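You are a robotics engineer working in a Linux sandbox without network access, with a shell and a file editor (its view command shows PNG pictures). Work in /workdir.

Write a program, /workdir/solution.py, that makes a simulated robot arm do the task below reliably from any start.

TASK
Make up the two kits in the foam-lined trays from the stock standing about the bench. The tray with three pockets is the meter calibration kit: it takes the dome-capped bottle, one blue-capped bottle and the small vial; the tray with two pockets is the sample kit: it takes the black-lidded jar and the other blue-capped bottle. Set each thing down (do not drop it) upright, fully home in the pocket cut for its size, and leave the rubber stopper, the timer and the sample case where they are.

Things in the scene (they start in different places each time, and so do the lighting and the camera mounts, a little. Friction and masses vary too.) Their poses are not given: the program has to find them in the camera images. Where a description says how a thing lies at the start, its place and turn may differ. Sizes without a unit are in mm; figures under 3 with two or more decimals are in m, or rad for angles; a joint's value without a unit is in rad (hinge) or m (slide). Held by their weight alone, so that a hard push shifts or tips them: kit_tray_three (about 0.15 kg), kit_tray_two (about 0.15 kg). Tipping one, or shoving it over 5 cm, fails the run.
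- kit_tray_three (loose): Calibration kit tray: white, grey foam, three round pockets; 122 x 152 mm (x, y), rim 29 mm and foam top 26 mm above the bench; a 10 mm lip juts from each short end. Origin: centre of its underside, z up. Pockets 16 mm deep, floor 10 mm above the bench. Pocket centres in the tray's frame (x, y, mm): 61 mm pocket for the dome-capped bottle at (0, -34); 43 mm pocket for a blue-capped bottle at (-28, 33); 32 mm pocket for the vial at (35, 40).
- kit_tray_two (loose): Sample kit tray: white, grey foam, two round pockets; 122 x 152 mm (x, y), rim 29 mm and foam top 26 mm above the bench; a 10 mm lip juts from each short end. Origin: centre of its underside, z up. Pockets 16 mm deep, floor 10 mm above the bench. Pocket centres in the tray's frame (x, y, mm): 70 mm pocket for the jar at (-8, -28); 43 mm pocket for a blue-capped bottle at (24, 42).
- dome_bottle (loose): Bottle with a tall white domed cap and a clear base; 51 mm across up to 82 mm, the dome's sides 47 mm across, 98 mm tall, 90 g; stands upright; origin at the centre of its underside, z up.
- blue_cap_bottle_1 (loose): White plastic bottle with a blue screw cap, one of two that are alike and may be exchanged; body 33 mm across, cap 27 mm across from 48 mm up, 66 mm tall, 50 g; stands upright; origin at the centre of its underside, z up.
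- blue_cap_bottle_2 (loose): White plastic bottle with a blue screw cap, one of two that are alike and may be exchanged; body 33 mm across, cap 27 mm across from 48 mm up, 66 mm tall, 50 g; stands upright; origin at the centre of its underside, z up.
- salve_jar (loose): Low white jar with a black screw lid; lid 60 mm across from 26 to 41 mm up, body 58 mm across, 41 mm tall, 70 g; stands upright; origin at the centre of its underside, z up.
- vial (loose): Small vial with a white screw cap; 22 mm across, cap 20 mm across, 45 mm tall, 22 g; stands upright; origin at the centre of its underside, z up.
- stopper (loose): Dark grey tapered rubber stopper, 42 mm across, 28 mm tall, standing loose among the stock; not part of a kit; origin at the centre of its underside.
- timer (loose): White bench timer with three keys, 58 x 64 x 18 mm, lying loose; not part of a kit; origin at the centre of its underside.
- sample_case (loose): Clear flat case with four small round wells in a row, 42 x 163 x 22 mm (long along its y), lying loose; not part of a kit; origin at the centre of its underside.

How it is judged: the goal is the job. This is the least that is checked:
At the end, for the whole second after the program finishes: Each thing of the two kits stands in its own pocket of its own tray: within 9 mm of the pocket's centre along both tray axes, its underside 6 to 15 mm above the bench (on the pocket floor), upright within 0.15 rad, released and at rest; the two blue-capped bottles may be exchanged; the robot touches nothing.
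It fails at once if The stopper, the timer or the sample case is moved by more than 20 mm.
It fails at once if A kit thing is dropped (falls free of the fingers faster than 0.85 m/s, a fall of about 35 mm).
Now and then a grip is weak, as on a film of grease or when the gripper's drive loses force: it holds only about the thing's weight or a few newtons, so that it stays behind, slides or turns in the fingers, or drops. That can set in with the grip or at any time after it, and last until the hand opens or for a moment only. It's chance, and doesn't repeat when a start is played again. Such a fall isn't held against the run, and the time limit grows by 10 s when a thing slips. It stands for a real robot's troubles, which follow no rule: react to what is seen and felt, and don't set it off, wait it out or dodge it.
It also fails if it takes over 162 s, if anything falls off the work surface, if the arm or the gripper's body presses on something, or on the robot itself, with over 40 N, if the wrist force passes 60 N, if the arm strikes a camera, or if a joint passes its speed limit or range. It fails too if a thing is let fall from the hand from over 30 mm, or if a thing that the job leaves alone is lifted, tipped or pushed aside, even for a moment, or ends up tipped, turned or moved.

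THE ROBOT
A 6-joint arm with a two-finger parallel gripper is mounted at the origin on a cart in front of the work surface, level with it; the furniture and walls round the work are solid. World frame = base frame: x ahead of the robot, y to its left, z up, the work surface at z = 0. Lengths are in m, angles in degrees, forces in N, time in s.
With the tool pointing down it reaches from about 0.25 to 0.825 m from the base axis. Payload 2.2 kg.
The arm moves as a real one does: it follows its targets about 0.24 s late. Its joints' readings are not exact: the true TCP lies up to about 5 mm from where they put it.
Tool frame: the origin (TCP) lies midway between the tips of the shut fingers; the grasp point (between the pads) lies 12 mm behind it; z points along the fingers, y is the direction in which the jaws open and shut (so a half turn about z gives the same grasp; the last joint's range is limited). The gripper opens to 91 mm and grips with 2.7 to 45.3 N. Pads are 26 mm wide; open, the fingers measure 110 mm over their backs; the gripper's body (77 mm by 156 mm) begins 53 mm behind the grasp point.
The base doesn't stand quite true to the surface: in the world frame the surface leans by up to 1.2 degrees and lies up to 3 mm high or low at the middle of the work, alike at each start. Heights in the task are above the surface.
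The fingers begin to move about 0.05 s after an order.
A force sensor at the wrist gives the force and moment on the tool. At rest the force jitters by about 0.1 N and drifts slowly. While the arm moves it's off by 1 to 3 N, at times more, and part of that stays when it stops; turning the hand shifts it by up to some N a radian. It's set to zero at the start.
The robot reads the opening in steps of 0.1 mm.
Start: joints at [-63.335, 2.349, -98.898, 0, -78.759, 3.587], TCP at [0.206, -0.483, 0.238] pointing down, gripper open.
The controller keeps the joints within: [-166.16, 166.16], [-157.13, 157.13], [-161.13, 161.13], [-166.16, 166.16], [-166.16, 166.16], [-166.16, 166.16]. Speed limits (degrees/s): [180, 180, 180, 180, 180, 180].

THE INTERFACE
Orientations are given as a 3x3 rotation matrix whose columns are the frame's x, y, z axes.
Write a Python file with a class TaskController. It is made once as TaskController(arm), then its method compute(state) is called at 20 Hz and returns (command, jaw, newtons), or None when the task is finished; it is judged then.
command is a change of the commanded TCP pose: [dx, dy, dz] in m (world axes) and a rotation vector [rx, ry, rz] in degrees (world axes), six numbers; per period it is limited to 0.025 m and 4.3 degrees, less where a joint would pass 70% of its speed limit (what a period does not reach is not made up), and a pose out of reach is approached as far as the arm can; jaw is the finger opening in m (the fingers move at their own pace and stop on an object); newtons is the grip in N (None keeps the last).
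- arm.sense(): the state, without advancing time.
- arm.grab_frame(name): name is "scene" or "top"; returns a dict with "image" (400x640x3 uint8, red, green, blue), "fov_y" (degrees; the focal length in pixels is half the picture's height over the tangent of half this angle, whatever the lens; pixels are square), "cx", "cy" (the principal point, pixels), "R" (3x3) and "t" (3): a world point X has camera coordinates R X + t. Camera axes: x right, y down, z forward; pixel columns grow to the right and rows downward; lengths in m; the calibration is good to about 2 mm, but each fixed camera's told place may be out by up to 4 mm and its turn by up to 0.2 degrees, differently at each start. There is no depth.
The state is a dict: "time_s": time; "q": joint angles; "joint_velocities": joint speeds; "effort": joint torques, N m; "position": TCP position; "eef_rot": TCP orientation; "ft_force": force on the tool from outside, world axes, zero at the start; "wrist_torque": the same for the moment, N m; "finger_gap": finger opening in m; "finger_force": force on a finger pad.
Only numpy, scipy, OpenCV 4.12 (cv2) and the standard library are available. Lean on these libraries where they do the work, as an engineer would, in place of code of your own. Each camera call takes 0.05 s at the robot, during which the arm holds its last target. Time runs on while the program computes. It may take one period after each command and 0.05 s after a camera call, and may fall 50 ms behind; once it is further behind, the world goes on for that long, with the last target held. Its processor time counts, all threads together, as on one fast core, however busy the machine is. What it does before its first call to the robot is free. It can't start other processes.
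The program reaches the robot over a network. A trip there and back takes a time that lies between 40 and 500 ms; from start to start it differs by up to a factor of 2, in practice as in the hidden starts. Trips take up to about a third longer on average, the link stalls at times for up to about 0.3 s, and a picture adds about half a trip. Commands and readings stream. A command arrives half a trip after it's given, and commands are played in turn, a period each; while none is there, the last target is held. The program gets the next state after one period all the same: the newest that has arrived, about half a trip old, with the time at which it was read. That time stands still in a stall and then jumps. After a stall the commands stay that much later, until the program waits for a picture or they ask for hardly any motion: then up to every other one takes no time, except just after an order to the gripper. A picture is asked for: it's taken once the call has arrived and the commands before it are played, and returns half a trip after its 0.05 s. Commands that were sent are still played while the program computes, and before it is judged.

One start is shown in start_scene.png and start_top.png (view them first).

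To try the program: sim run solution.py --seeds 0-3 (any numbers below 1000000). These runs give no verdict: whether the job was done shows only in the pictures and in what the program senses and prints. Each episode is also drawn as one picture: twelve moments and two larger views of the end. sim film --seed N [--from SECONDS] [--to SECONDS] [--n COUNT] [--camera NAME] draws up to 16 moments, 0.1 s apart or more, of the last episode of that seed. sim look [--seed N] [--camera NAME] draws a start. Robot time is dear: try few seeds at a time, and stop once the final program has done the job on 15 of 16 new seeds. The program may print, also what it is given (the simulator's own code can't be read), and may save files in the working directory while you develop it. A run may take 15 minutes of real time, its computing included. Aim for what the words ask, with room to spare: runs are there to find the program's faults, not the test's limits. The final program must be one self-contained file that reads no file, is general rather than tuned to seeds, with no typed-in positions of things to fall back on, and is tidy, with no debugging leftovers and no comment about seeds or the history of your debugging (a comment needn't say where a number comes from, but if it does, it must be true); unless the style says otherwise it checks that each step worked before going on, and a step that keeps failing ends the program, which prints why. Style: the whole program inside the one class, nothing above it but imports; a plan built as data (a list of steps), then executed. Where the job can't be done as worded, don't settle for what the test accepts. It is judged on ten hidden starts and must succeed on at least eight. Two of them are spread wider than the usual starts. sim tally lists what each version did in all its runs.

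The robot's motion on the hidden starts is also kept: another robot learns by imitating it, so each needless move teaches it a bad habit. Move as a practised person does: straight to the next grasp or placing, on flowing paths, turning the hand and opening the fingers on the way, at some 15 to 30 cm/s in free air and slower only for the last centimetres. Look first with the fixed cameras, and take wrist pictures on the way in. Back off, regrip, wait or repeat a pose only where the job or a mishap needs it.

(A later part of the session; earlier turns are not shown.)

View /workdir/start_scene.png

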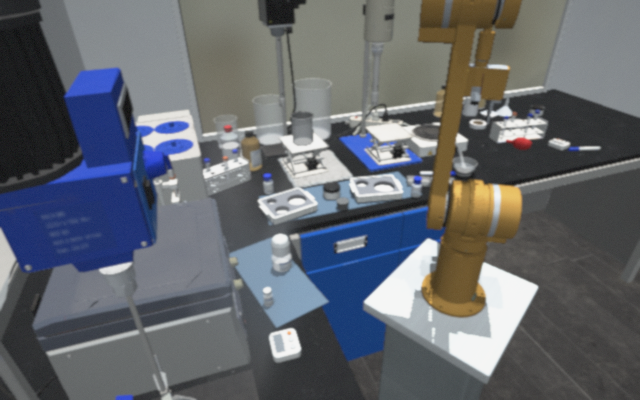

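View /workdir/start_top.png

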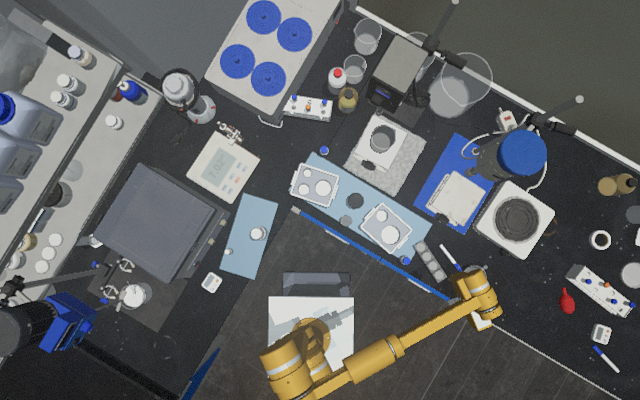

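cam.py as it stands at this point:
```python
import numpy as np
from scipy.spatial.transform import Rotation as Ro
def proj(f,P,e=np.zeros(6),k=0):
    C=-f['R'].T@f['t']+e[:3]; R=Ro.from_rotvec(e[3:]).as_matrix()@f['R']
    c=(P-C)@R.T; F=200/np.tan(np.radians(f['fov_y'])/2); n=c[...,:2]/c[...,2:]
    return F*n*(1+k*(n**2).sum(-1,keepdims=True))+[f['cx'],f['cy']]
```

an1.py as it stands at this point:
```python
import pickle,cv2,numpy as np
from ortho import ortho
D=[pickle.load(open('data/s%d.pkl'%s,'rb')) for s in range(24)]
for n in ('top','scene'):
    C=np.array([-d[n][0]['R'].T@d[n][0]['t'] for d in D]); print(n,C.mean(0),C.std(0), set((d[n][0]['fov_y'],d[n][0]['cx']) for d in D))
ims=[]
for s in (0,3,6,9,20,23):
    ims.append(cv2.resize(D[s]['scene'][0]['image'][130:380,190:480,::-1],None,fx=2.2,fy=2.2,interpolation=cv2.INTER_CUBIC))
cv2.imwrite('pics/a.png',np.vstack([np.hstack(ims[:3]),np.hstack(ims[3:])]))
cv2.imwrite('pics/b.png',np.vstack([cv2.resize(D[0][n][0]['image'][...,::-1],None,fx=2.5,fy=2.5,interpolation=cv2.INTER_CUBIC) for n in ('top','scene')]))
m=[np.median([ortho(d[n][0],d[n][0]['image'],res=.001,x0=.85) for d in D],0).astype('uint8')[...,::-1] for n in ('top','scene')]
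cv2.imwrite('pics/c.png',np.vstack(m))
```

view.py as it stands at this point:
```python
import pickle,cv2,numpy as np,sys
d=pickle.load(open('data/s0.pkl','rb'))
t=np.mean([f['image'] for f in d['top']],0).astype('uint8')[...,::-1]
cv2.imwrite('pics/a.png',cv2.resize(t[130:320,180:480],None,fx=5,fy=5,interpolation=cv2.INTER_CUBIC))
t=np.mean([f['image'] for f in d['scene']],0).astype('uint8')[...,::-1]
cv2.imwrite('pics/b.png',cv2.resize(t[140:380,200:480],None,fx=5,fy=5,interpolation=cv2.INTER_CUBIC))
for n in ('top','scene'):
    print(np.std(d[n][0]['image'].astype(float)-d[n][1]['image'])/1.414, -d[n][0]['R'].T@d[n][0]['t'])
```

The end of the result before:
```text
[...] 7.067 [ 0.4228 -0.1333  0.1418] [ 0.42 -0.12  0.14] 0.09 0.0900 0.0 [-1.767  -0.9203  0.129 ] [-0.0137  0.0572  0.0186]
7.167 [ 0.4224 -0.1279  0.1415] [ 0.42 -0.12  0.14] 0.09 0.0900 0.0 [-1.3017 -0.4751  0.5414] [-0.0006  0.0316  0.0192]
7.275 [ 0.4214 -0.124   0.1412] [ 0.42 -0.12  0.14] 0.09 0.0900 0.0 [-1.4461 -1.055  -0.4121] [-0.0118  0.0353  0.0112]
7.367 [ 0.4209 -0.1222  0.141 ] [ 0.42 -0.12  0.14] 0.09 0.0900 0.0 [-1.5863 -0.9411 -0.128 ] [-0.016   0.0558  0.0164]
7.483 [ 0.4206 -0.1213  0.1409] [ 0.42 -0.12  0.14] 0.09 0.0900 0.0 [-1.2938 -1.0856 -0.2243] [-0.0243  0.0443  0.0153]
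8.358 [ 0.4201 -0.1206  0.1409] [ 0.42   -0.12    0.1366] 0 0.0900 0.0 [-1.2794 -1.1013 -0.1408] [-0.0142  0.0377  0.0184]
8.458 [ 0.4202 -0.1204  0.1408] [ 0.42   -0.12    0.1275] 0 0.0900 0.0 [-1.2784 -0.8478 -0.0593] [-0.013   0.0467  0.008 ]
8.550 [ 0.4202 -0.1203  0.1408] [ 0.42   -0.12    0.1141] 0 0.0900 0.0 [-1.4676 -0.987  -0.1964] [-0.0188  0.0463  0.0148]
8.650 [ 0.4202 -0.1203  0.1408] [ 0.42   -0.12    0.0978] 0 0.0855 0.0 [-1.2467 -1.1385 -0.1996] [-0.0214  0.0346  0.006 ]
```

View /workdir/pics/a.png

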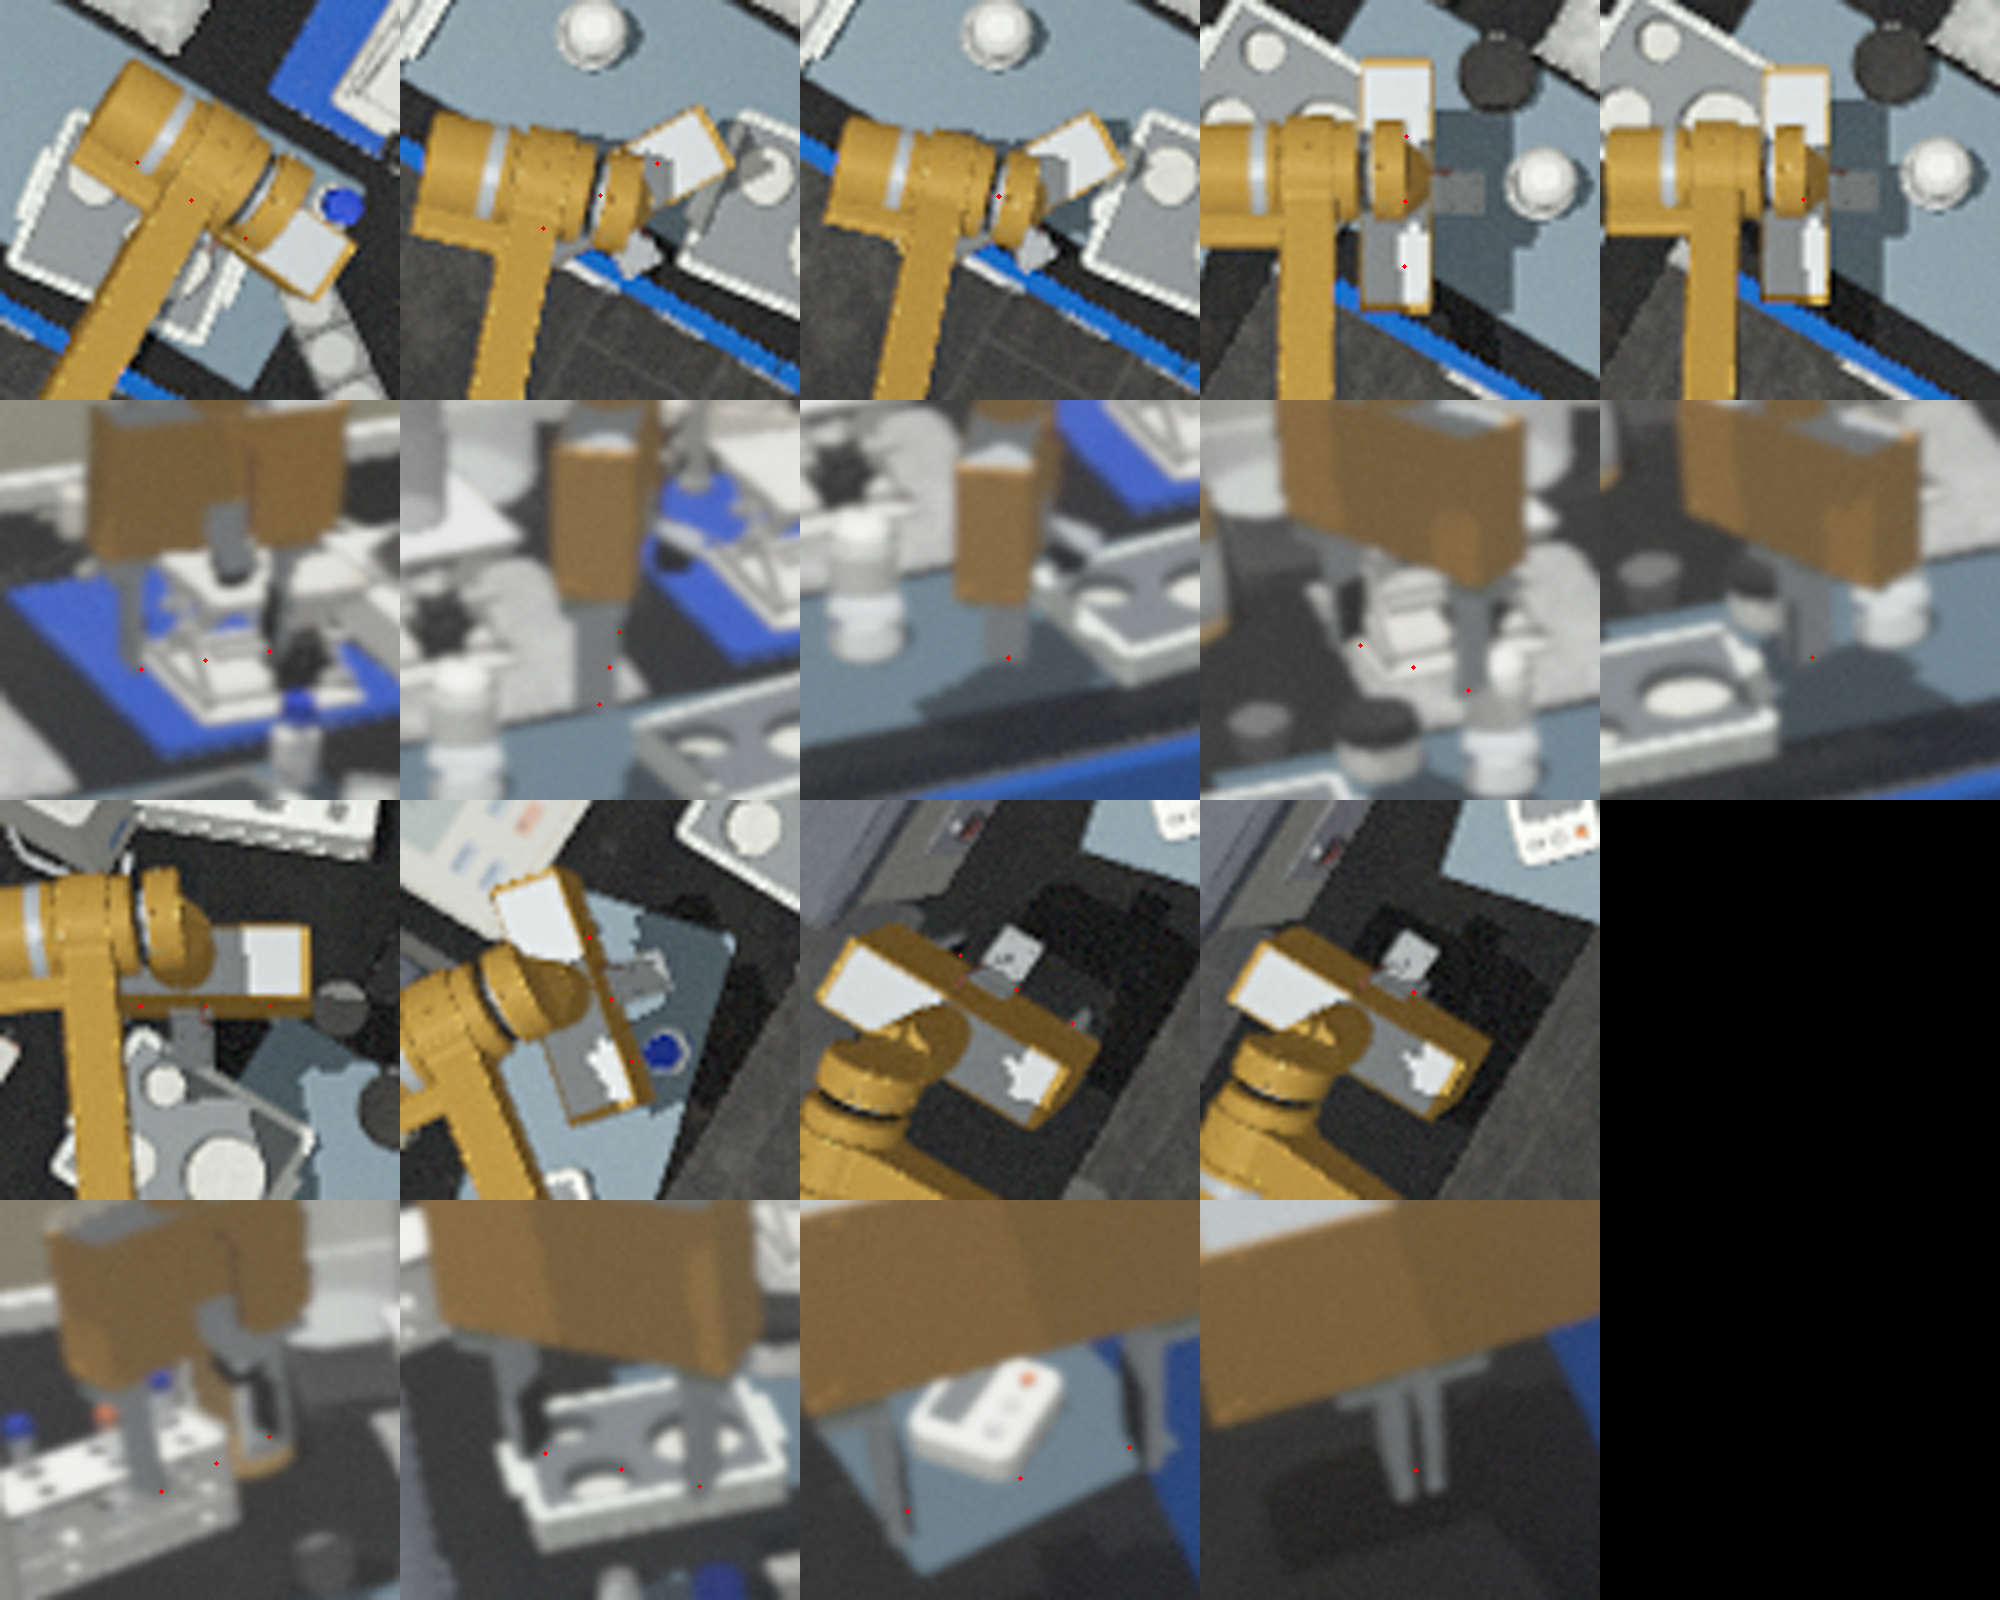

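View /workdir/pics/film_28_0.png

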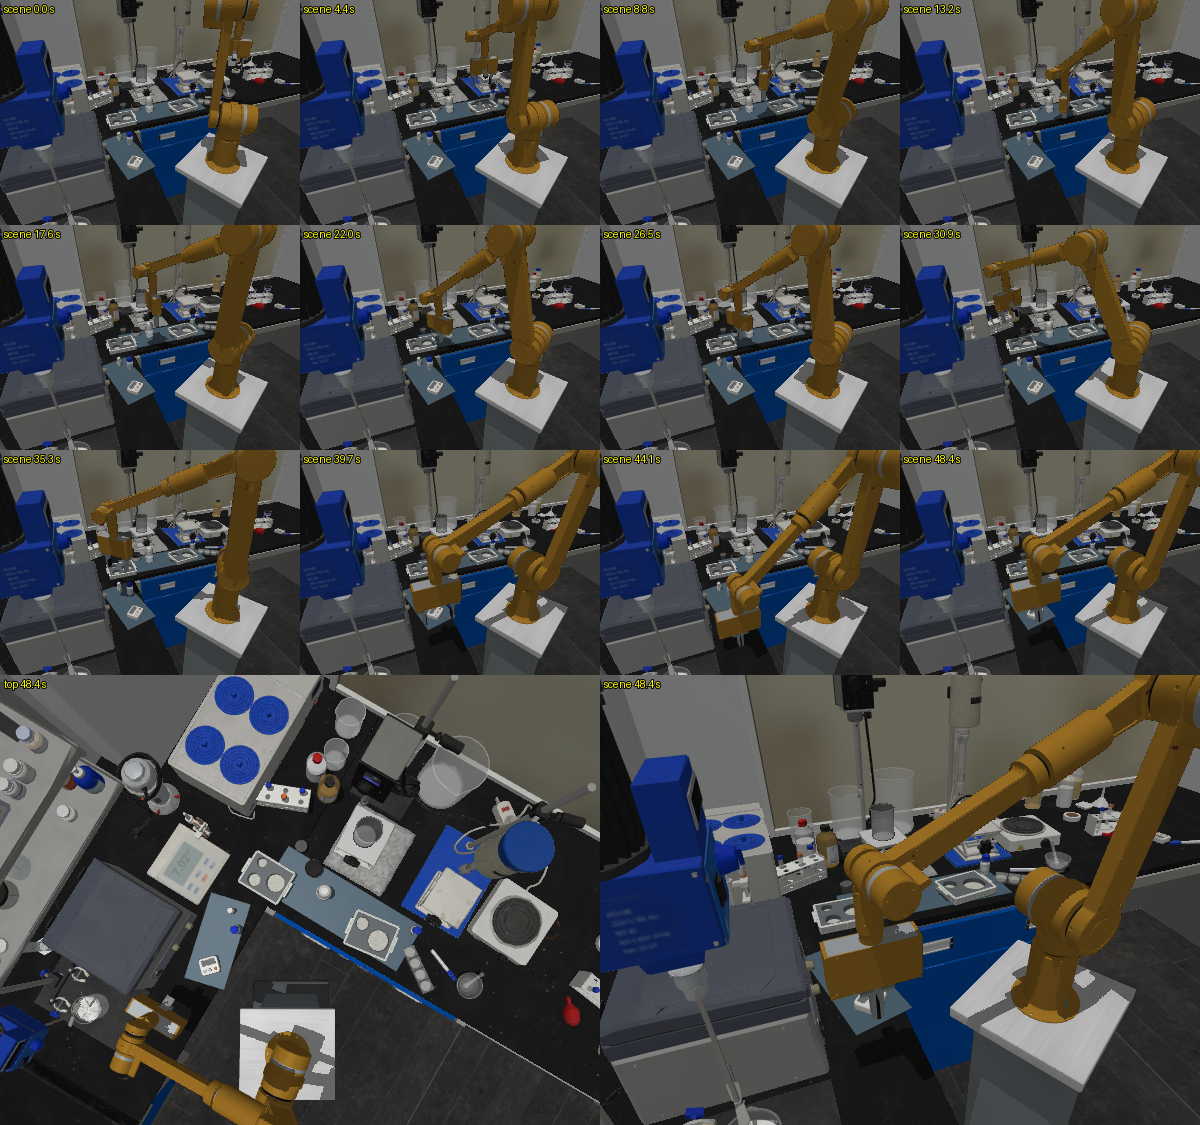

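```bash
cd /workdir; cat > an2.py <<'E'
import pickle,cv2,numpy as np
from cam import proj
g,E=pickle.load(open('ba.pkl','rb'))
D=[pickle.load(open('data/s%d.pkl'%s,'rb')) for s in range(24)]
def orth(f,e,k,z,x0,x1,y0,y1,res,img=None):
    X,Y=np.meshgrid(np.arange(x0,x1,-res),np.arange(y0,y1,-res),indexing='ij')
    uv=proj(f,np.stack([X,Y,X*0+z],-1),e,k).astype('f4')
    return cv2.remap(f['image'] if img is None else img,uv[...,0],uv[...,1],cv2.INTER_CUBIC)[...,::-1].copy()
rows=[]
for s in range(4):
    log,pics=pickle.load(open('data/e%d.pkl'%s,'rb')); r=[]
    for st,t,sc,_ in pics[1:]:
        p=st['position']
        if p[2]<.1: continue
        o=orth(t,E[s,0],g[28],p[2]+.155,p[0]+.1,p[0]-.1+1e-6,p[1]+.1,p[1]-.1+1e-6,.2/300)
        R=st['eef_rot']; q=np.array([a*.024*R[:2,0]+b*.078*R[:2,1] for a,b in((1,1),(1,-1),(-1,-1),(-1,1))])
        cv2.polylines(o,[np.round((150-q[:,::-1]*1500)*16).astype('i4')],True,(0,0,255),1,cv2.LINE_AA,4); r.append(o)
    rows.append(np.hstack(r))
cv2.imwrite('pics/a.png',np.vstack(rows))
m=np.median([orth(d['top'][0],E[s,0],g[28],0,1.05,0,.7,-.8,.00083333) for s,d in enumerate(D)],0).astype('u1')
for x in np.arange(0,1.05,.1): v=int((1.05-x)*1200); cv2.line(m,(0,v),(2000,v),(0,160,0),1); cv2.putText(m,'%.1f'%x,(0,v-3),0,.6,(0,0,255),2)
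for y in np.arange(-.8,.7,.1): v=int((.7-y)*1200); cv2.line(m,(v,0),(v,2000),(0,160,0),1); cv2.putText(m,'%.1f'%y,(v,20),0,.6,(0,0,255),2)
cv2.imwrite('pics/b.png',m)
r=[]
for s,x,y in ((3,.69,.04),(5,.57,.19),(6,.70,-.08),(15,.70,-.03),(16,.76,-.11),(20,.44,.19)):
    d=D[s]; o=[]
    for n in('top','scene'):
        c=np.round(proj(d[n][0],np.array([x,y,.02]))).astype(int)
        im=np.mean([f['image'] for f in d[n]],0)[c[1]-20:c[1]+20,c[0]-20:c[0]+20,::-1]
        o.append(cv2.resize(np.clip(im*2,0,255).astype('u1'),None,fx=8,fy=8,interpolation=cv2.INTER_NEAREST))
    r.append(np.vstack(o))
cv2.imwrite('pics/c.png',np.hstack(r))
# scene median re-projected to seed 0
cv2.imwrite('pics/d.png',cv2.resize(D[0]['scene'][0]['image'][60:380,60:540,::-1],None,fx=4,fy=4,interpolation=cv2.INTER_CUBIC))
E
python3 an2.py
```

View /workdir/pics/a.png

View /workdir/pics/b.png

View /workdir/pics/c.png

View /workdir/pics/d.png

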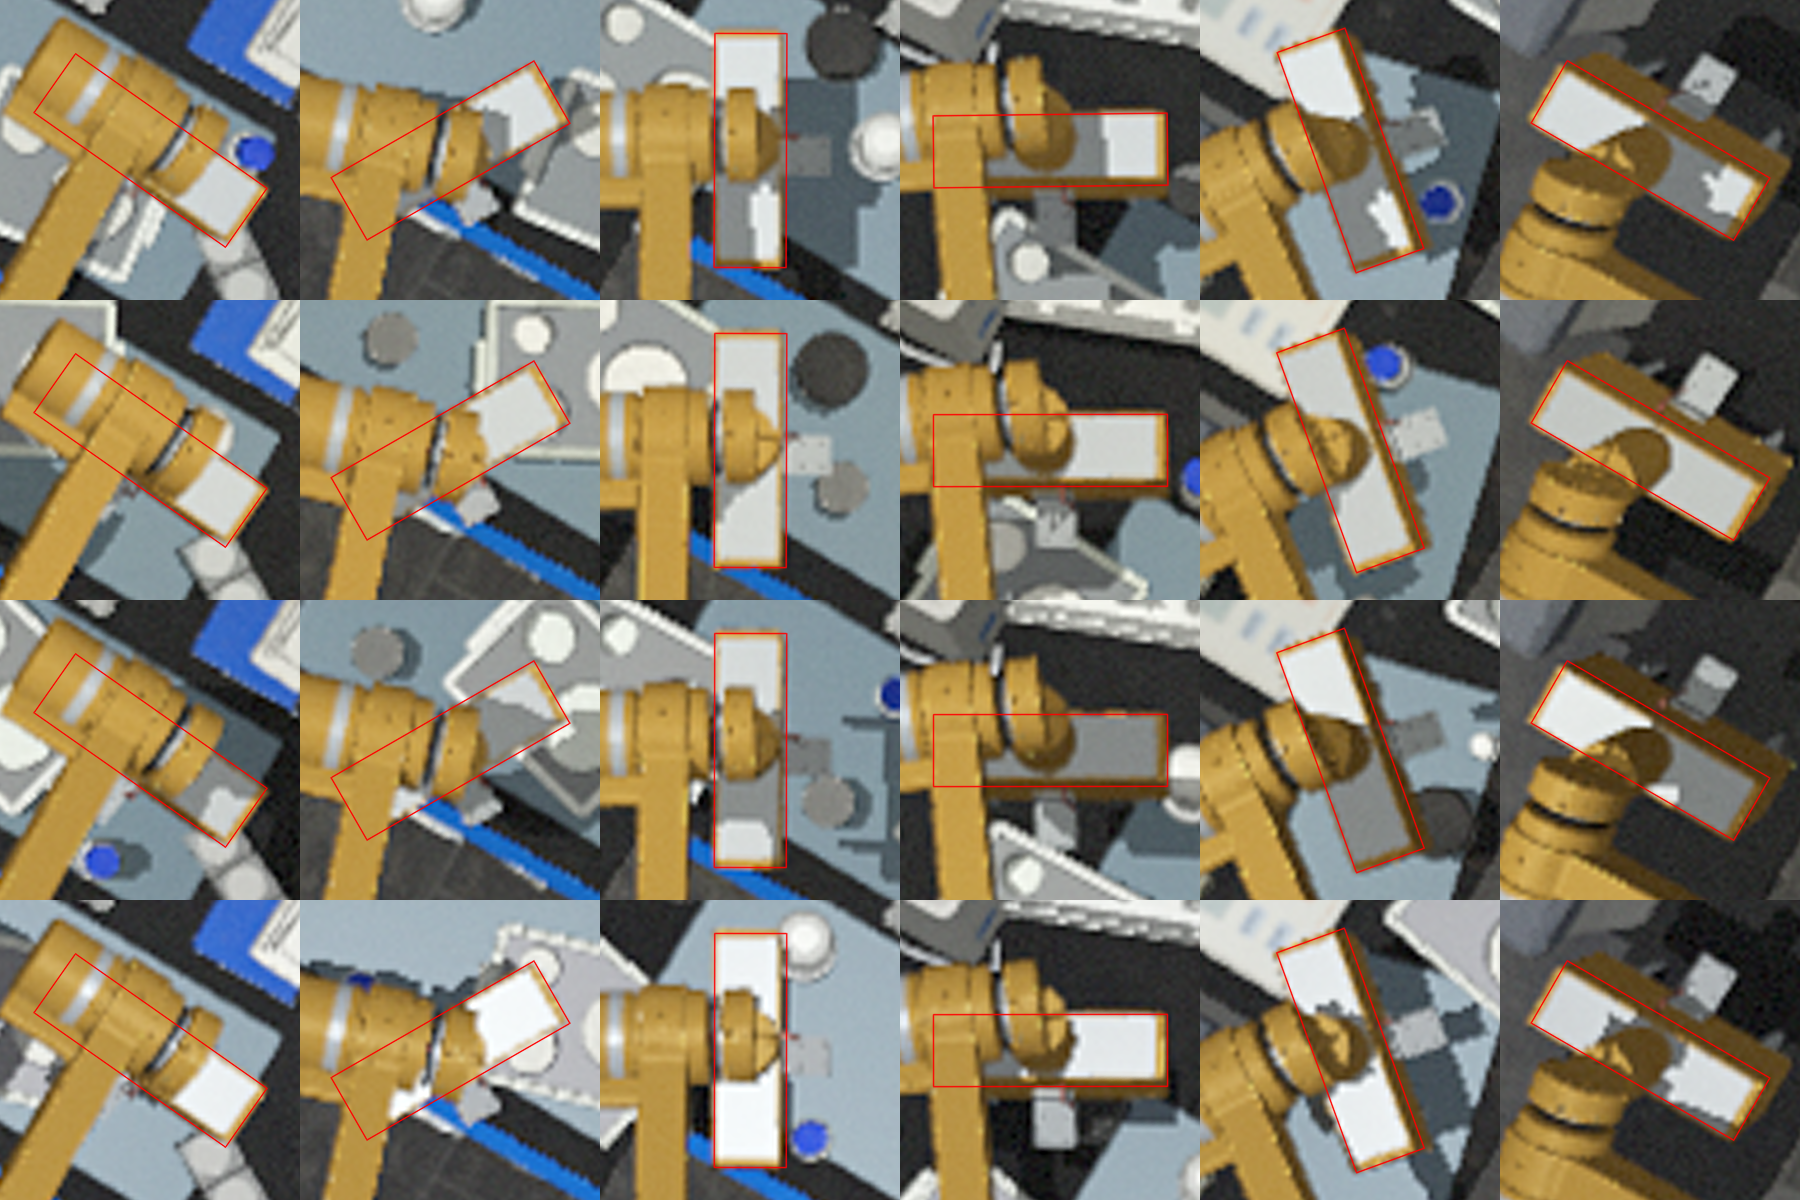

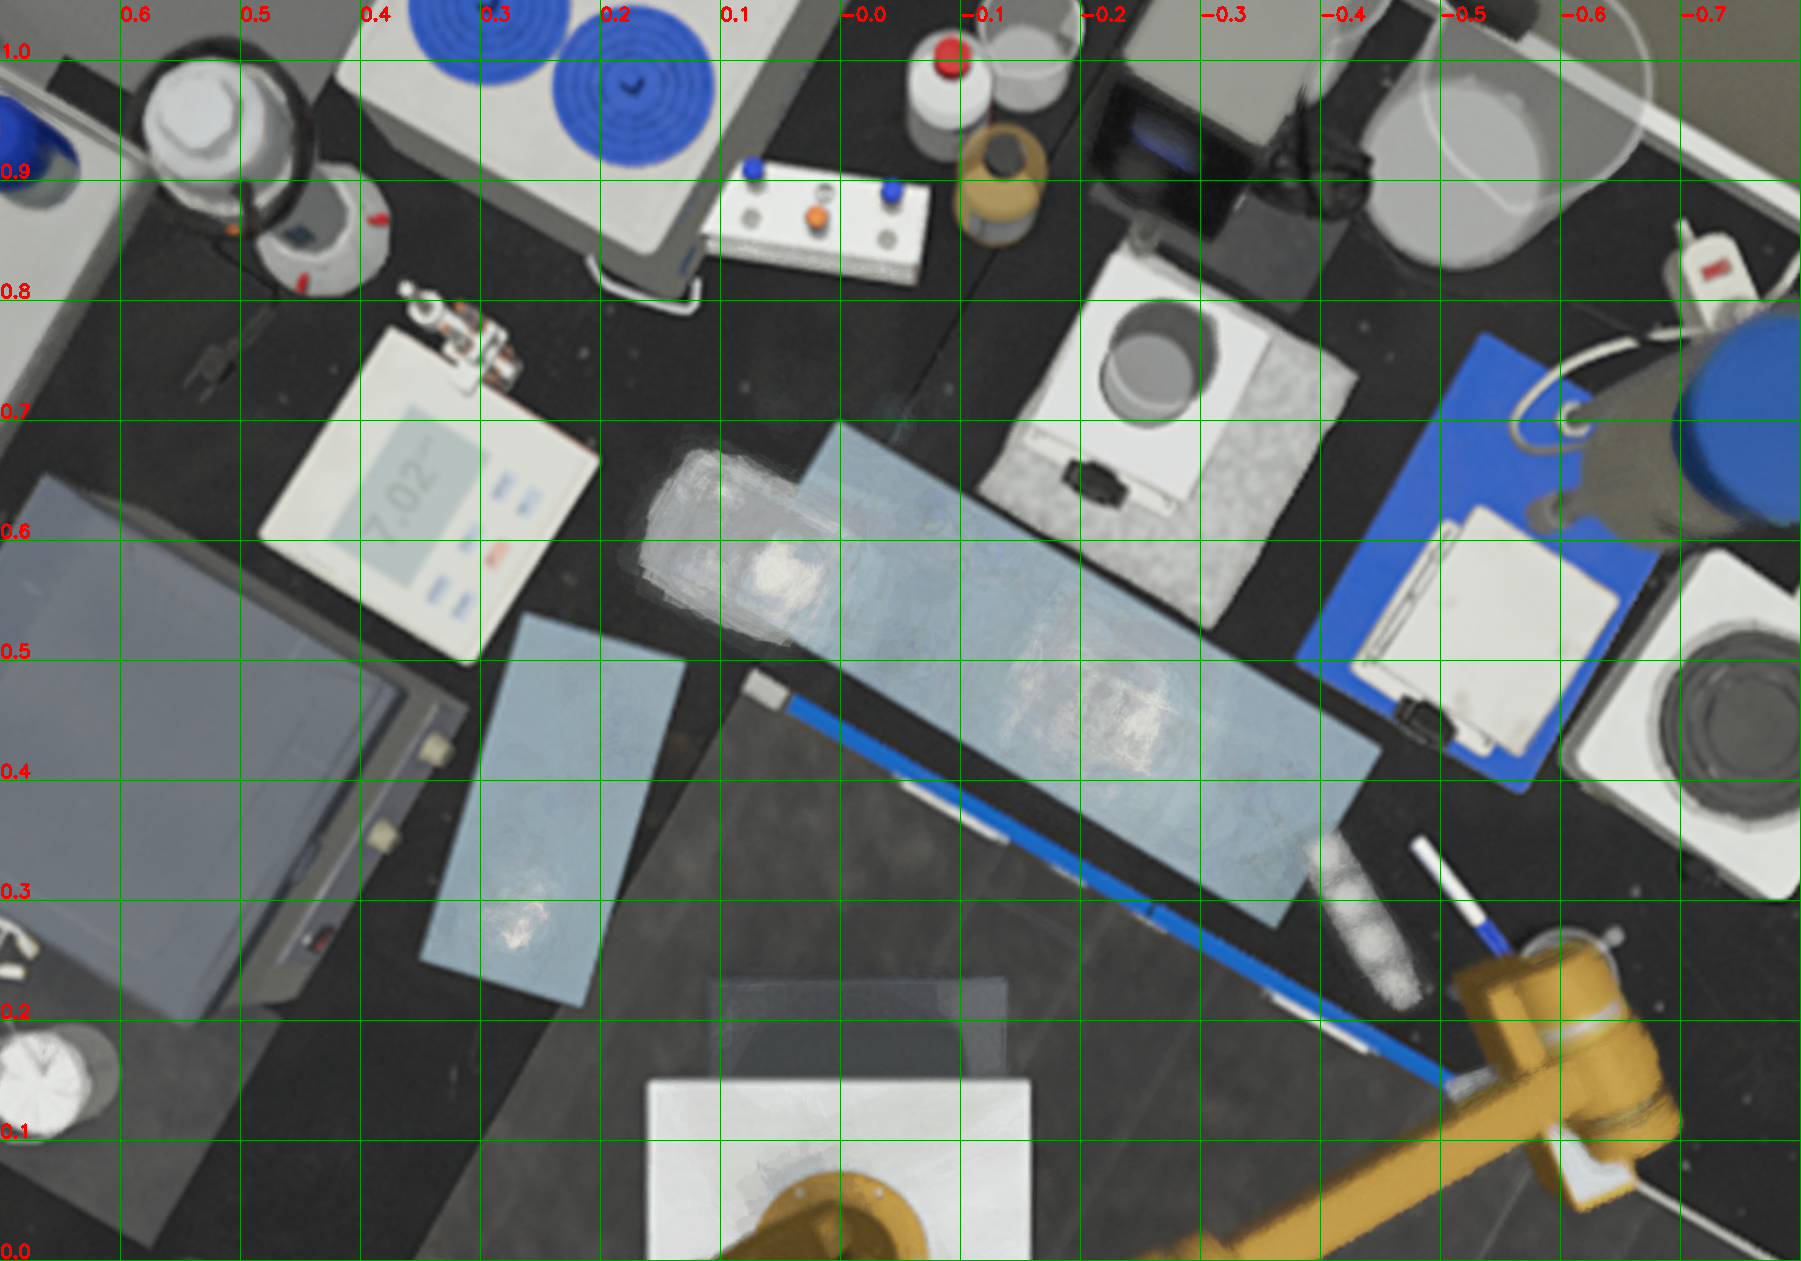

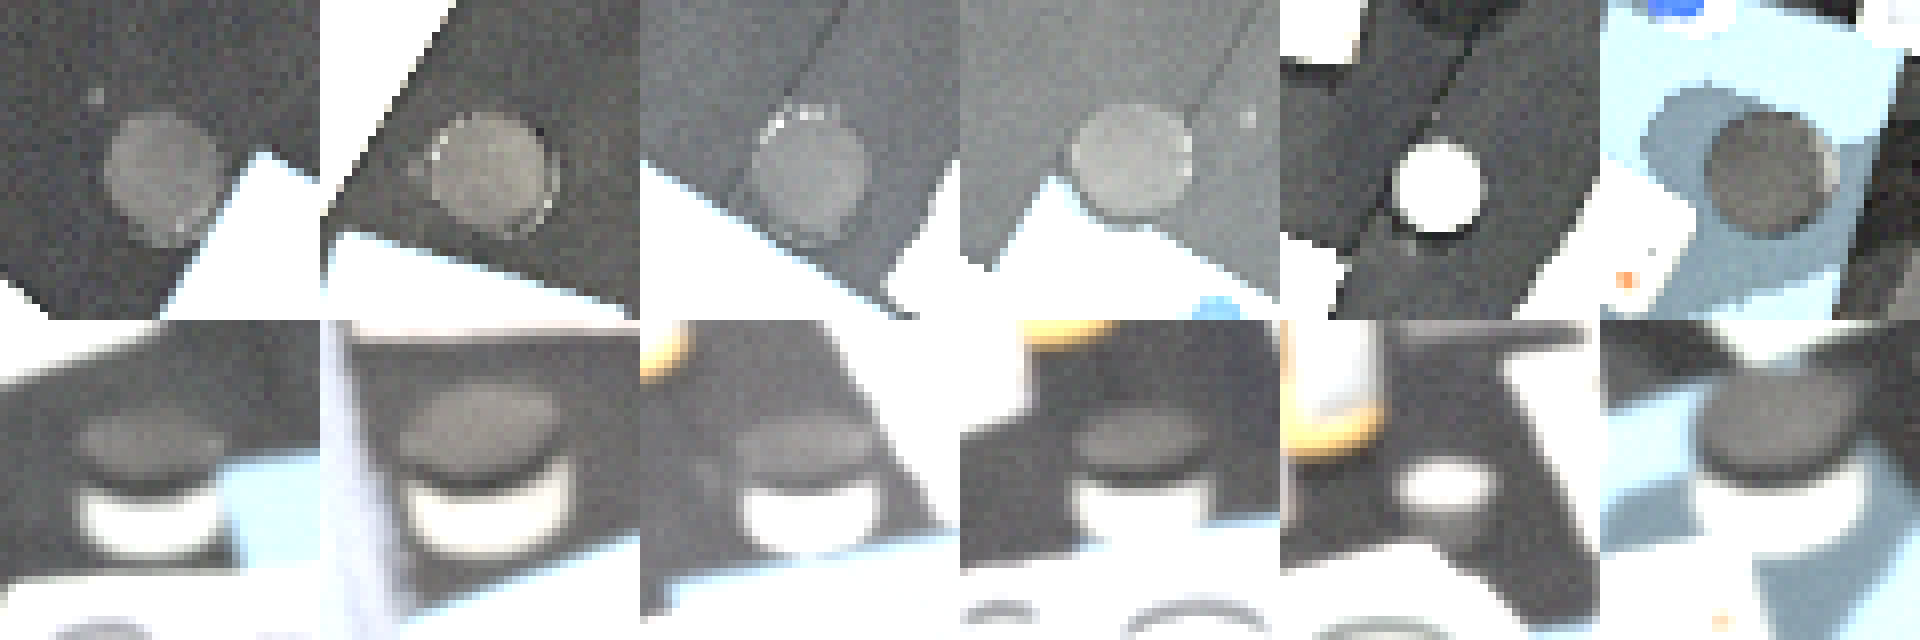

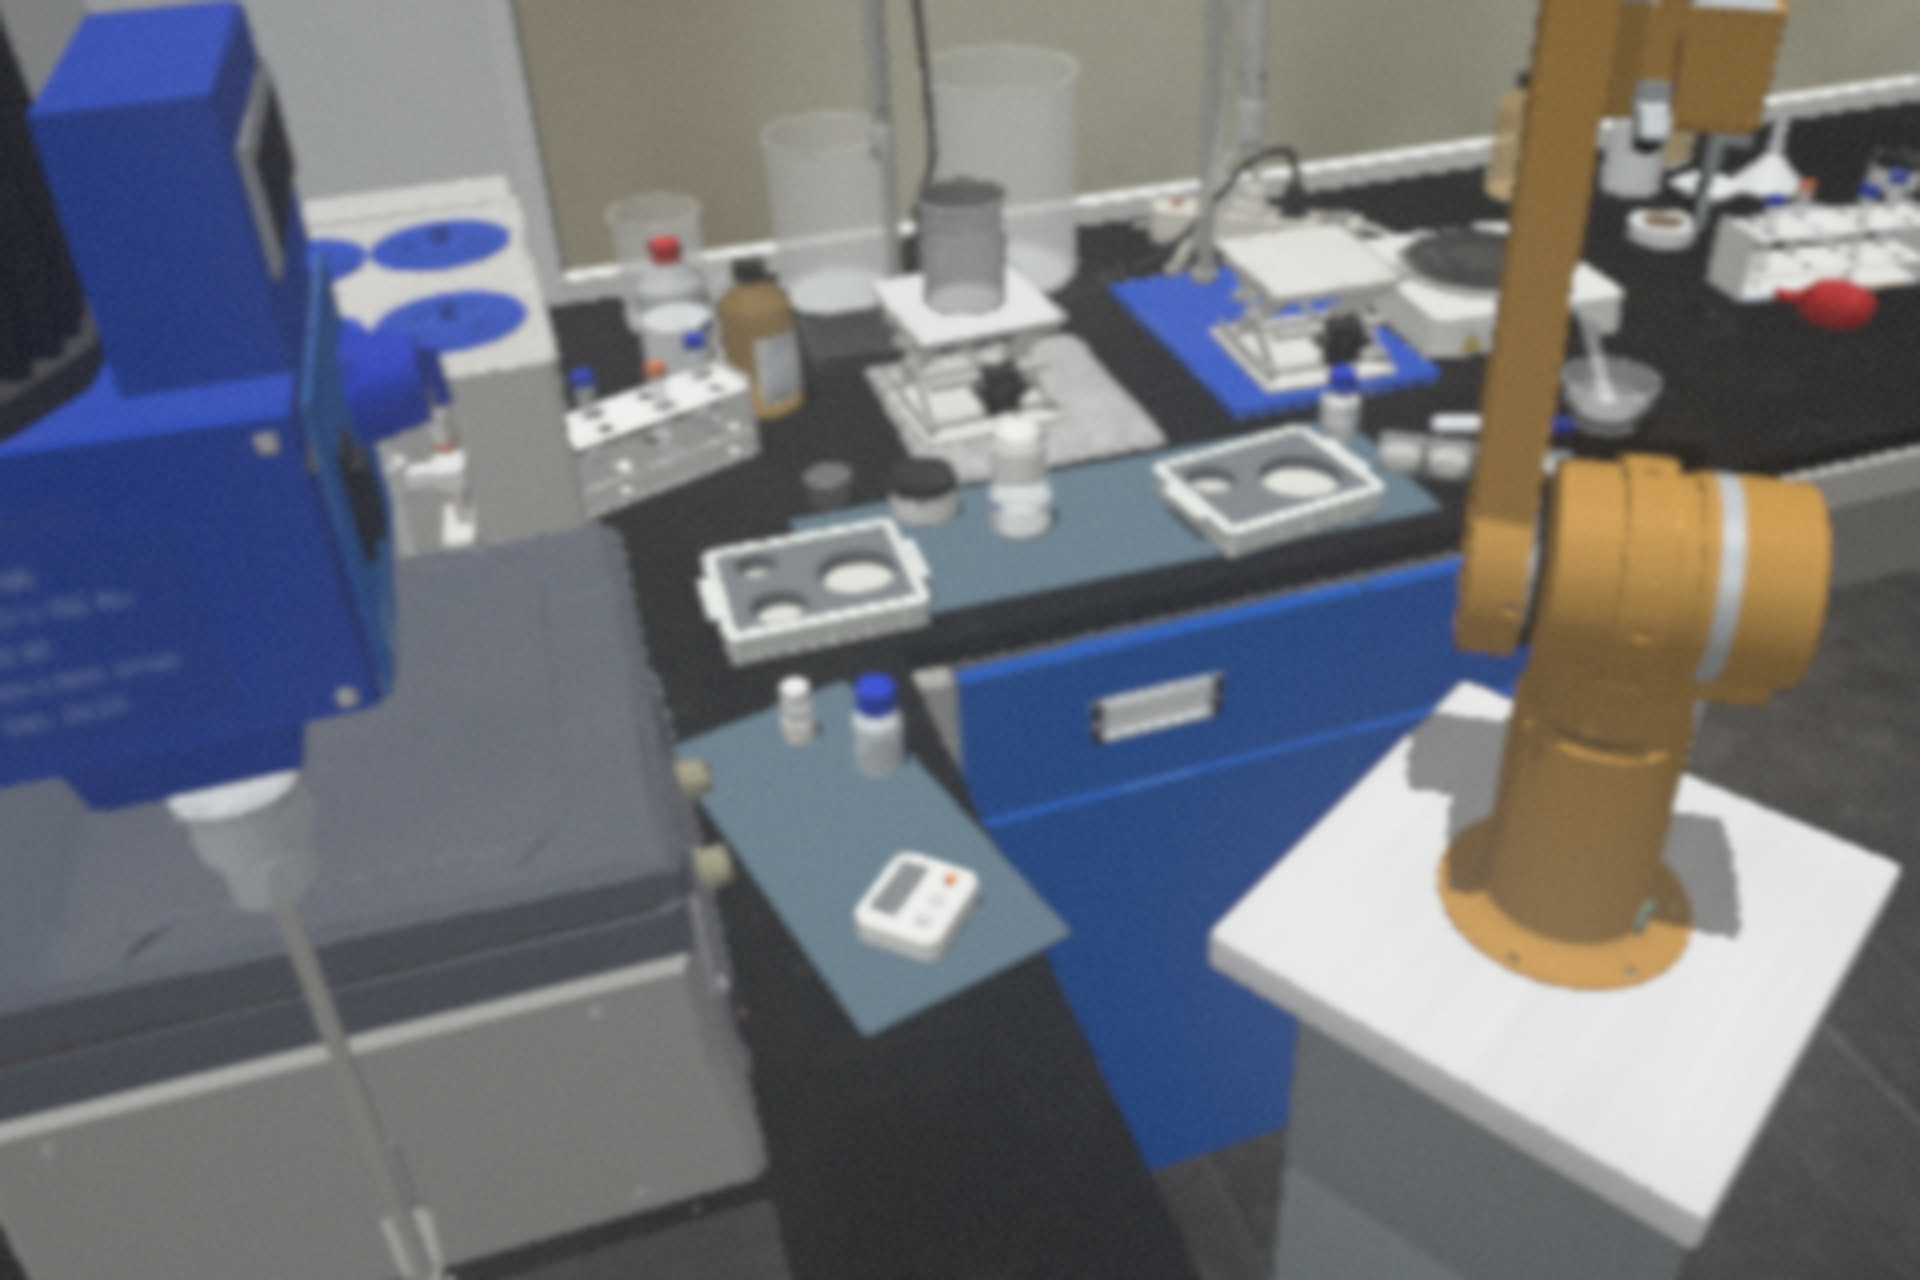

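```bash
cd /workdir; cat > tri.py <<'E'
import pickle,numpy as np
from cam import proj
np.set_printoptions(suppress=True,precision=3)
g,E=pickle.load(open('ba.pkl','rb')); d=pickle.load(open('data/s0.pkl','rb'))
C=np.array([.4205,-.0807,1.7306])
for n,(a,b),(u,v) in [('ovenlid far',(392,682),(615,528)),('ovenlid near',(190,1025),(690,895)),('oven base',(297,998),(765,1165)),('knob',(435,750),(692,775)),('knob2',(383,836),(712,865)),('jack1 FR',(1185,503),(1065,317)),('jack1 FL',(1030,415),(920,345)),('jack1 BL',(1120,250),(873,282)),('beaker',(1162,355),(962,192)),('jack knob',(1095,483),(1000,385)),('jack2 FR',(1525,755),(1402,277)),('jack2 BL',(1478,505),(1212,238)),('knob2',(1425,720),(1345,337)),('rack',(930,188),(725,365)),('tube',(892,190),(693,340)),('bath',(650,253),(555,365)),('brown',(1005,155),(748,268)),('electrode',(470,375),(450,470)),('electrode',(405,290),(430,350))]:
    G=np.array([1.05-b/1200,.7-a/1200,0]); z=np.arange(-.02,.5,.001); P=G+(C-G)*(z/C[2])[:,None]
    e=np.linalg.norm(proj(d['scene'][0],P,E[0,1],g[29])-[u/4+59.6,v/4+59.6],axis=1); print(n,P[e.argmin()],e.min().round(1))
log,_=pickle.load(open('data/e0.pkl','rb'))
np.set_printoptions(precision=4,linewidth=200)
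for st,p,j in log[124:250:2]: print('%.3f'%st['time_s'],st['position']*1000,p*1000,j,'%.4f'%st['finger_gap'],'%.2f'%st['finger_force'],st['ft_force'].round(1),st['wrist_torque'].round(2))
E
python3 tri.py
```

```text
ovenlid far [0.473 0.309 0.244] 1.7
ovenlid near [0.226 0.459 0.23 ] 2.3
oven base [0.222 0.444 0.028] 0.9
knob [0.425 0.316 0.087] 0.1
knob2 [0.357 0.358 0.086] 0.1
jack1 FR [ 0.617 -0.274  0.114] 0.1
jack1 FL [ 0.686 -0.153  0.113] 0.8
jack1 BL [ 0.814 -0.223  0.113] 0.6
beaker [ 0.712 -0.245  0.219] 0.8
jack knob [ 0.639 -0.207  0.066] 0.1
jack2 FR [ 0.421 -0.54   0.109] 1.3
jack2 BL [ 0.616 -0.502  0.113] 0.1
knob2 [ 0.449 -0.472  0.065] 1.5
rack [ 0.875 -0.075  0.067] 2.4
tube [ 0.862 -0.046  0.108] 0.1
bath [0.797 0.134 0.176] 0.5
brown [ 0.88  -0.133  0.142] 0.2
electrode [0.705 0.269 0.177] 4.6
electrode [0.747 0.293 0.272] 15.5
8.458 [ 420.1505 -120.3529  140.8125] [ 420.   -120.    127.52] 0 0.0900 0.00 [-1.3 -0.8 -0.1] [-0.01  0.05  0.01]
8.550 [ 420.1525 -120.3429  140.8099] [ 420.   -120.    114.08] 0 0.0900 0.00 [-1.5 -1.  -0.2] [-0.02  0.05  0.01]
8.650 [ 420.1528 -120.3424  140.8096] [ 420.   -120.     97.76] 0 0.0855 0.00 [-1.2 -1.1 -0.2] [-0.02  0.03  0.01]
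8.758 [ 419.8445 -120.2791  140.5035] [ 420. -120.   80.] 0 0.0744 0.00 [-0.9 -0.8 -0. ] [-0.03  0.03  0.01]
8.858 [ 419.3618 -120.1814  137.8727] [ 420.   -120.     62.24] 0 0.0634 0.00 [-1.8 -1.2  0. ] [-0.02  0.05  0.02]
8.950 [ 420.1546 -120.3475  130.7954] [ 420.   -120.     45.92] 0 0.0532 0.00 [-2.5 -1.6  0.1] [-0.03  0.05  0.02]
9.058 [ 420.2829 -120.3771  117.5526] [ 420.   -120.     32.48] 0 0.0412 0.00 [-2.2 -1.3  0.4] [-0.02  0.06  0.02]
9.158 [ 420.1945 -120.3669  102.4266] [ 420.   -120.     23.36] 0 0.0301 0.00 [-1.3 -1.   0.2] [-0.02  0.06  0.02]
9.258 [ 420.1264 -120.3583   85.9685] [ 420. -120.   20.] 0 0.0190 0.00 [-1.5 -1.2  0.3] [-0.02  0.05  0.02]
9.358 [ 420.0143 -120.3428   69.1169] [ 420. -120.   20.] 0 0.0078 0.00 [-1.4 -0.6 -0.1] [-0.02  0.05  0.01]
9.450 [ 419.81   -120.3085   54.4359] [ 420. -120.   20.] 0 0.0012 0.00 [-1.4 -1.1  0.2] [-0.03  0.05  0.02]
9.558 [ 419.5017 -120.2518   39.5811] [ 420. -120.   20.] 0 0.0004 0.00 [-1.4 -1.1 -0.4] [-0.03  0.05  0.02]
9.658 [ 419.4556 -120.248    29.8234] [ 420. -120.   20.] 0 0.0004 0.00 [-1.4 -1.7 -0.2] [-0.03  0.04  0.02]
9.750 [ 419.5941 -120.2796   24.942 ] [ 420. -120.   20.] 0 0.0004 0.00 [-1.7 -1.4 -0.3] [-0.02  0.05  0.02]
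9.858 [ 420.0138 -120.3681   22.5956] [ 420.  -120.    19.2] 0 0.0004 0.00 [-1.8 -1.1 -0.1] [-0.02  0.05  0.01]
9.958 [ 420.2572 -120.4186   21.7879] [ 420.  -120.    18.4] 0 0.0004 0.00 [-1.6 -1.4  0.2] [-0.03  0.05  0.02]
10.050 [ 420.3104 -120.4298   21.4174] [ 420.  -120.    17.6] 0 0.0004 0.00 [-1.8 -1.2 -0. ] [-0.03  0.06  0.02]
10.142 [ 420.2943 -120.4266   21.1797] [ 420.  -120.    16.8] 0 0.0004 0.00 [-1.7 -1.   0.1] [-0.01  0.05  0.02]
10.258 [ 420.2824 -120.4241   20.707 ] [ 420. -120.   16.] 0 0.0004 0.00 [-1.8 -1.1  0. ] [-0.02  0.05  0.02]
10.350 [ 420.2287 -120.4124   20.0929] [ 420.  -120.    15.2] 0 0.0004 0.00 [-1.6 -1.4  0. ] [-0.03  0.05  0.02]
10.458 [ 420.166  -120.4011   19.266 ] [ 420.  -120.    14.4] 0 0.0004 0.00 [-1.5 -1.   0. ] [-0.02  0.05  0.02]
10.558 [ 420.1492 -120.3981   18.5288] [ 420.  -120.    13.6] 0 0.0004 0.00 [-1.7 -0.9  0.2] [-0.01  0.05  0.02]
10.633 [ 420.1441 -120.3982   17.96  ] [ 420.  -120.    12.8] 0 0.0004 0.00 [-1.4 -1.3  0.2] [-0.02  0.05  0.01]
10.758 [ 420.1407 -120.3965   16.9848] [ 420. -120.   12.] 0 0.0004 0.00 [-1.8 -1.3  0.2] [-0.02  0.05  0.02]
10.850 [ 420.1398 -120.3977   16.2592] [ 420.  -120.    11.2] 0 0.0004 0.00 [-1.7 -1.1  0. ] [-0.    0.05  0.02]
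10.958 [ 420.139 -120.398   15.396] [ 420.  -120.    10.4] 0 0.0004 0.00 [-1.5 -1.  -0.2] [-0.02  0.04  0.02]
11.058 [ 420.1382 -120.398    14.5977] [ 420.  -120.     9.6] 0 0.0004 0.00 [-1.4 -1.3 -0.1] [-0.02  0.04  0.01]
11.158 [ 420.1378 -120.3988   13.7987] [ 420.  -120.     8.8] 0 0.0004 0.00 [-2.  -1.  -0.2] [-0.02  0.05  0.02]
11.258 [ 420.1387 -120.3997   13.0007] [ 420. -120.    8.] 0 0.0004 0.00 [-1.9 -1.4 -0.1] [-0.03  0.05  0.02]
11.358 [ 420.1407 -120.3997   12.2008] [ 420.  -120.     7.2] 0 0.0004 0.00 [-2.  -1.1 -0.2] [-0.02  0.06  0.02]
11.458 [ 420.14   -120.4      11.4009] [ 420.  -120.     6.4] 0 0.0004 0.00 [-1.4 -1.2 -0.2] [-0.03  0.05  0.01]
11.558 [ 420.1398 -120.4013   10.6012] [ 420.  -120.     5.6] 0 0.0004 0.00 [-1.7 -1.1  0. ] [-0.02  0.05  0.02]
11.642 [ 420.1403 -120.4016    9.9349] [ 420.  -120.     4.8] 0 0.0004 0.00 [-1.9 -1.2  0.3] [-0.02  0.05  0.02]
11.758 [ 420.1405 -120.4014    9.0021] [ 420. -120.    4.] 0 0.0004 0.00 [-1.6 -1.2  0.1] [-0.03  0.05  0.02]
11.858 [ 420.156  -120.1983    8.1716] [ 420.  -120.     3.2] 0 0.0004 0.00 [-1.5 -1.   0.1] [-0.03  0.04  0.01]
11.950 [ 420.1568 -120.199     7.4386] [ 420.  -120.     2.4] 0 0.0004 0.00 [-1.1 -1.2 -0.4] [-0.01  0.03  0.02]
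12.050 [ 420.1554 -120.1997    6.6378] [ 420.  -120.     1.6] 0 0.0004 0.00 [-1.6 -1.1 -0.3] [-0.02  0.05  0.01]
12.158 [ 420.1582 -120.2024    5.7736] [ 420.  -120.     0.8] 0 0.0004 0.00 [-1.5 -0.9 -0.2] [-0.02  0.04  0.01]
12.250 [ 420.1576 -120.2016    5.0397] [ 420. -120.    0.] 0 0.0004 0.00 [-1.5 -0.8 -0. ] [-0.01  0.05  0.02]
12.358 [ 420.1572 -120.2029    4.1727] [ 420.  -120.    -0.8] 0 0.0004 0.00 [-1.6 -0.9 -0.1] [-0.01  0.05  0.01]
12.458 [ 420.1594 -120.204     3.3744] [ 420.  -120.    -1.6] 0 0.0004 0.00 [-1.9 -0.9 -0.1] [-0.02  0.06  0.02]
12.533 [ 420.1564 -120.2039    2.7732] [ 420.  -120.    -2.4] 0 0.0004 0.00 [-1.5 -0.7  0.1] [-0.01  0.04  0.02]
12.658 [ 420.1569 -120.2063    1.7737] [ 420.  -120.    -3.2] 0 0.0004 0.00 [-1.2 -0.9  0.2] [-0.02  0.05  0.02]
12.742 [ 420.1556 -120.2063    1.1063] [ 420. -120.   -4.] 0 0.0004 0.00 [-1.5 -1.   0.1] [-0.02  0.05  0.02]
12.858 [ 420.1656 -120.2095    0.2431] [ 420.  -120.    -4.4] 0 0.0004 2.33 [-2.5 -0.5  4.4] [0.11 0.28 0.01]
12.958 [ 420.1654 -120.2091    0.1857] [ 420.  -120.    -4.4] 0 0.0004 6.84 [-4.   0.3 13.9] [0.3  0.63 0.03]
13.058 [ 420.1643 -120.21      0.1441] [ 420.  -120.    -4.4] 0 0.0004 10.99 [-5.5  1.  21.9] [0.51 0.93 0.03]
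13.158 [ 420.1688 -120.2116    0.1041] [ 420.  -120.    -4.4] 0 0.0004 15.26 [-7.7  1.9 30.7] [0.73 1.37 0.04]
13.250 [ 420.1702 -120.2121    0.0811] [ 420.     -120.       -3.3659] 0 0.0004 18.04 [-9.2  2.5 36.3] [0.88 1.65 0.05]
13.358 [ 420.1701 -120.2121    0.0705] [ 420.     -120.        3.7061] 0 0.0004 19.25 [-9.7  2.9 38.6] [0.94 1.74 0.06]
13.458 [ 420.1741 -120.2123    0.0639] [ 420.     -120.       14.7811] 0 0.0004 20.13 [-10.6   3.1  40.3] [1.   1.93 0.05]
13.558 [ 420.1761 -120.211     0.0623] [ 420.     -120.       26.6566] 0 0.0004 20.35 [-11.2   3.   41. ] [1.02 2.01 0.06]
13.658 [ 420.1753 -120.2132    0.0632] [ 420.     -120.       36.1304] 0 0.0004 20.35 [-10.9   3.1  40.9] [1.03 2.02 0.06]
13.758 [ 420.1764 -120.2112    0.1138] [ 420. -120.   40.] 0 0.0004 14.81 [-9.1  2.2 29.7] [0.78 1.61 0.06]
13.850 [ 420.3109 -120.2381    1.5621] [ 420. -120.   40.] 0 0.0004 0.00 [-1.2 -1.  -0.1] [-0.03 -0.01  0.02]
13.958 [ 416.9187 -119.5235    8.8642] [ 420. -120.   40.] 0 0.0004 0.00 [-2.5 -1.1  0.4] [-0.02  0.05  0.02]
14.050 [ 415.1584 -119.1477   17.7213] [ 420. -120.   40.] 0 0.0004 0.00 [-2.2 -0.6 -0.2] [-0.01  0.08  0.02]
14.158 [ 417.189  -119.559    29.0516] [ 420. -120.   40.] 0 0.0004 0.00 [-1.6 -0.7  0.4] [-0.02  0.04  0.02]
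14.258 [ 419.0419 -119.9403   35.6847] [ 420. -120.   40.] 0 0.0004 0.00 [-1.6 -1.2 -0.1] [-0.02  0.04  0.02]
14.350 [ 419.5    -120.0337   38.293 ] [ 420. -120.   40.] 0 0.0004 0.00 [-1.5 -1.1 -0. ] [-0.03  0.04  0.02]
15.258 [ 420.1285 -120.4291   40.8108] [ 420.     -120.       43.4294] 0 0.0004 0.00 [-1.8 -1.2 -0.1] [-0.02  0.06  0.02]
15.367 [ 420.1326 -120.4282   40.8149] [ 420.   -120.     52.62] 0 0.0004 0.00 [-1.8 -1.  -0.3] [-0.03  0.05  0.02]
15.467 [ 420.1377 -120.4292   40.8186] [ 420.     -120.       65.9259] 0 0.0004 0.00 [-1.7 -1.3 -0.2] [-0.03  0.06  0.02]
```

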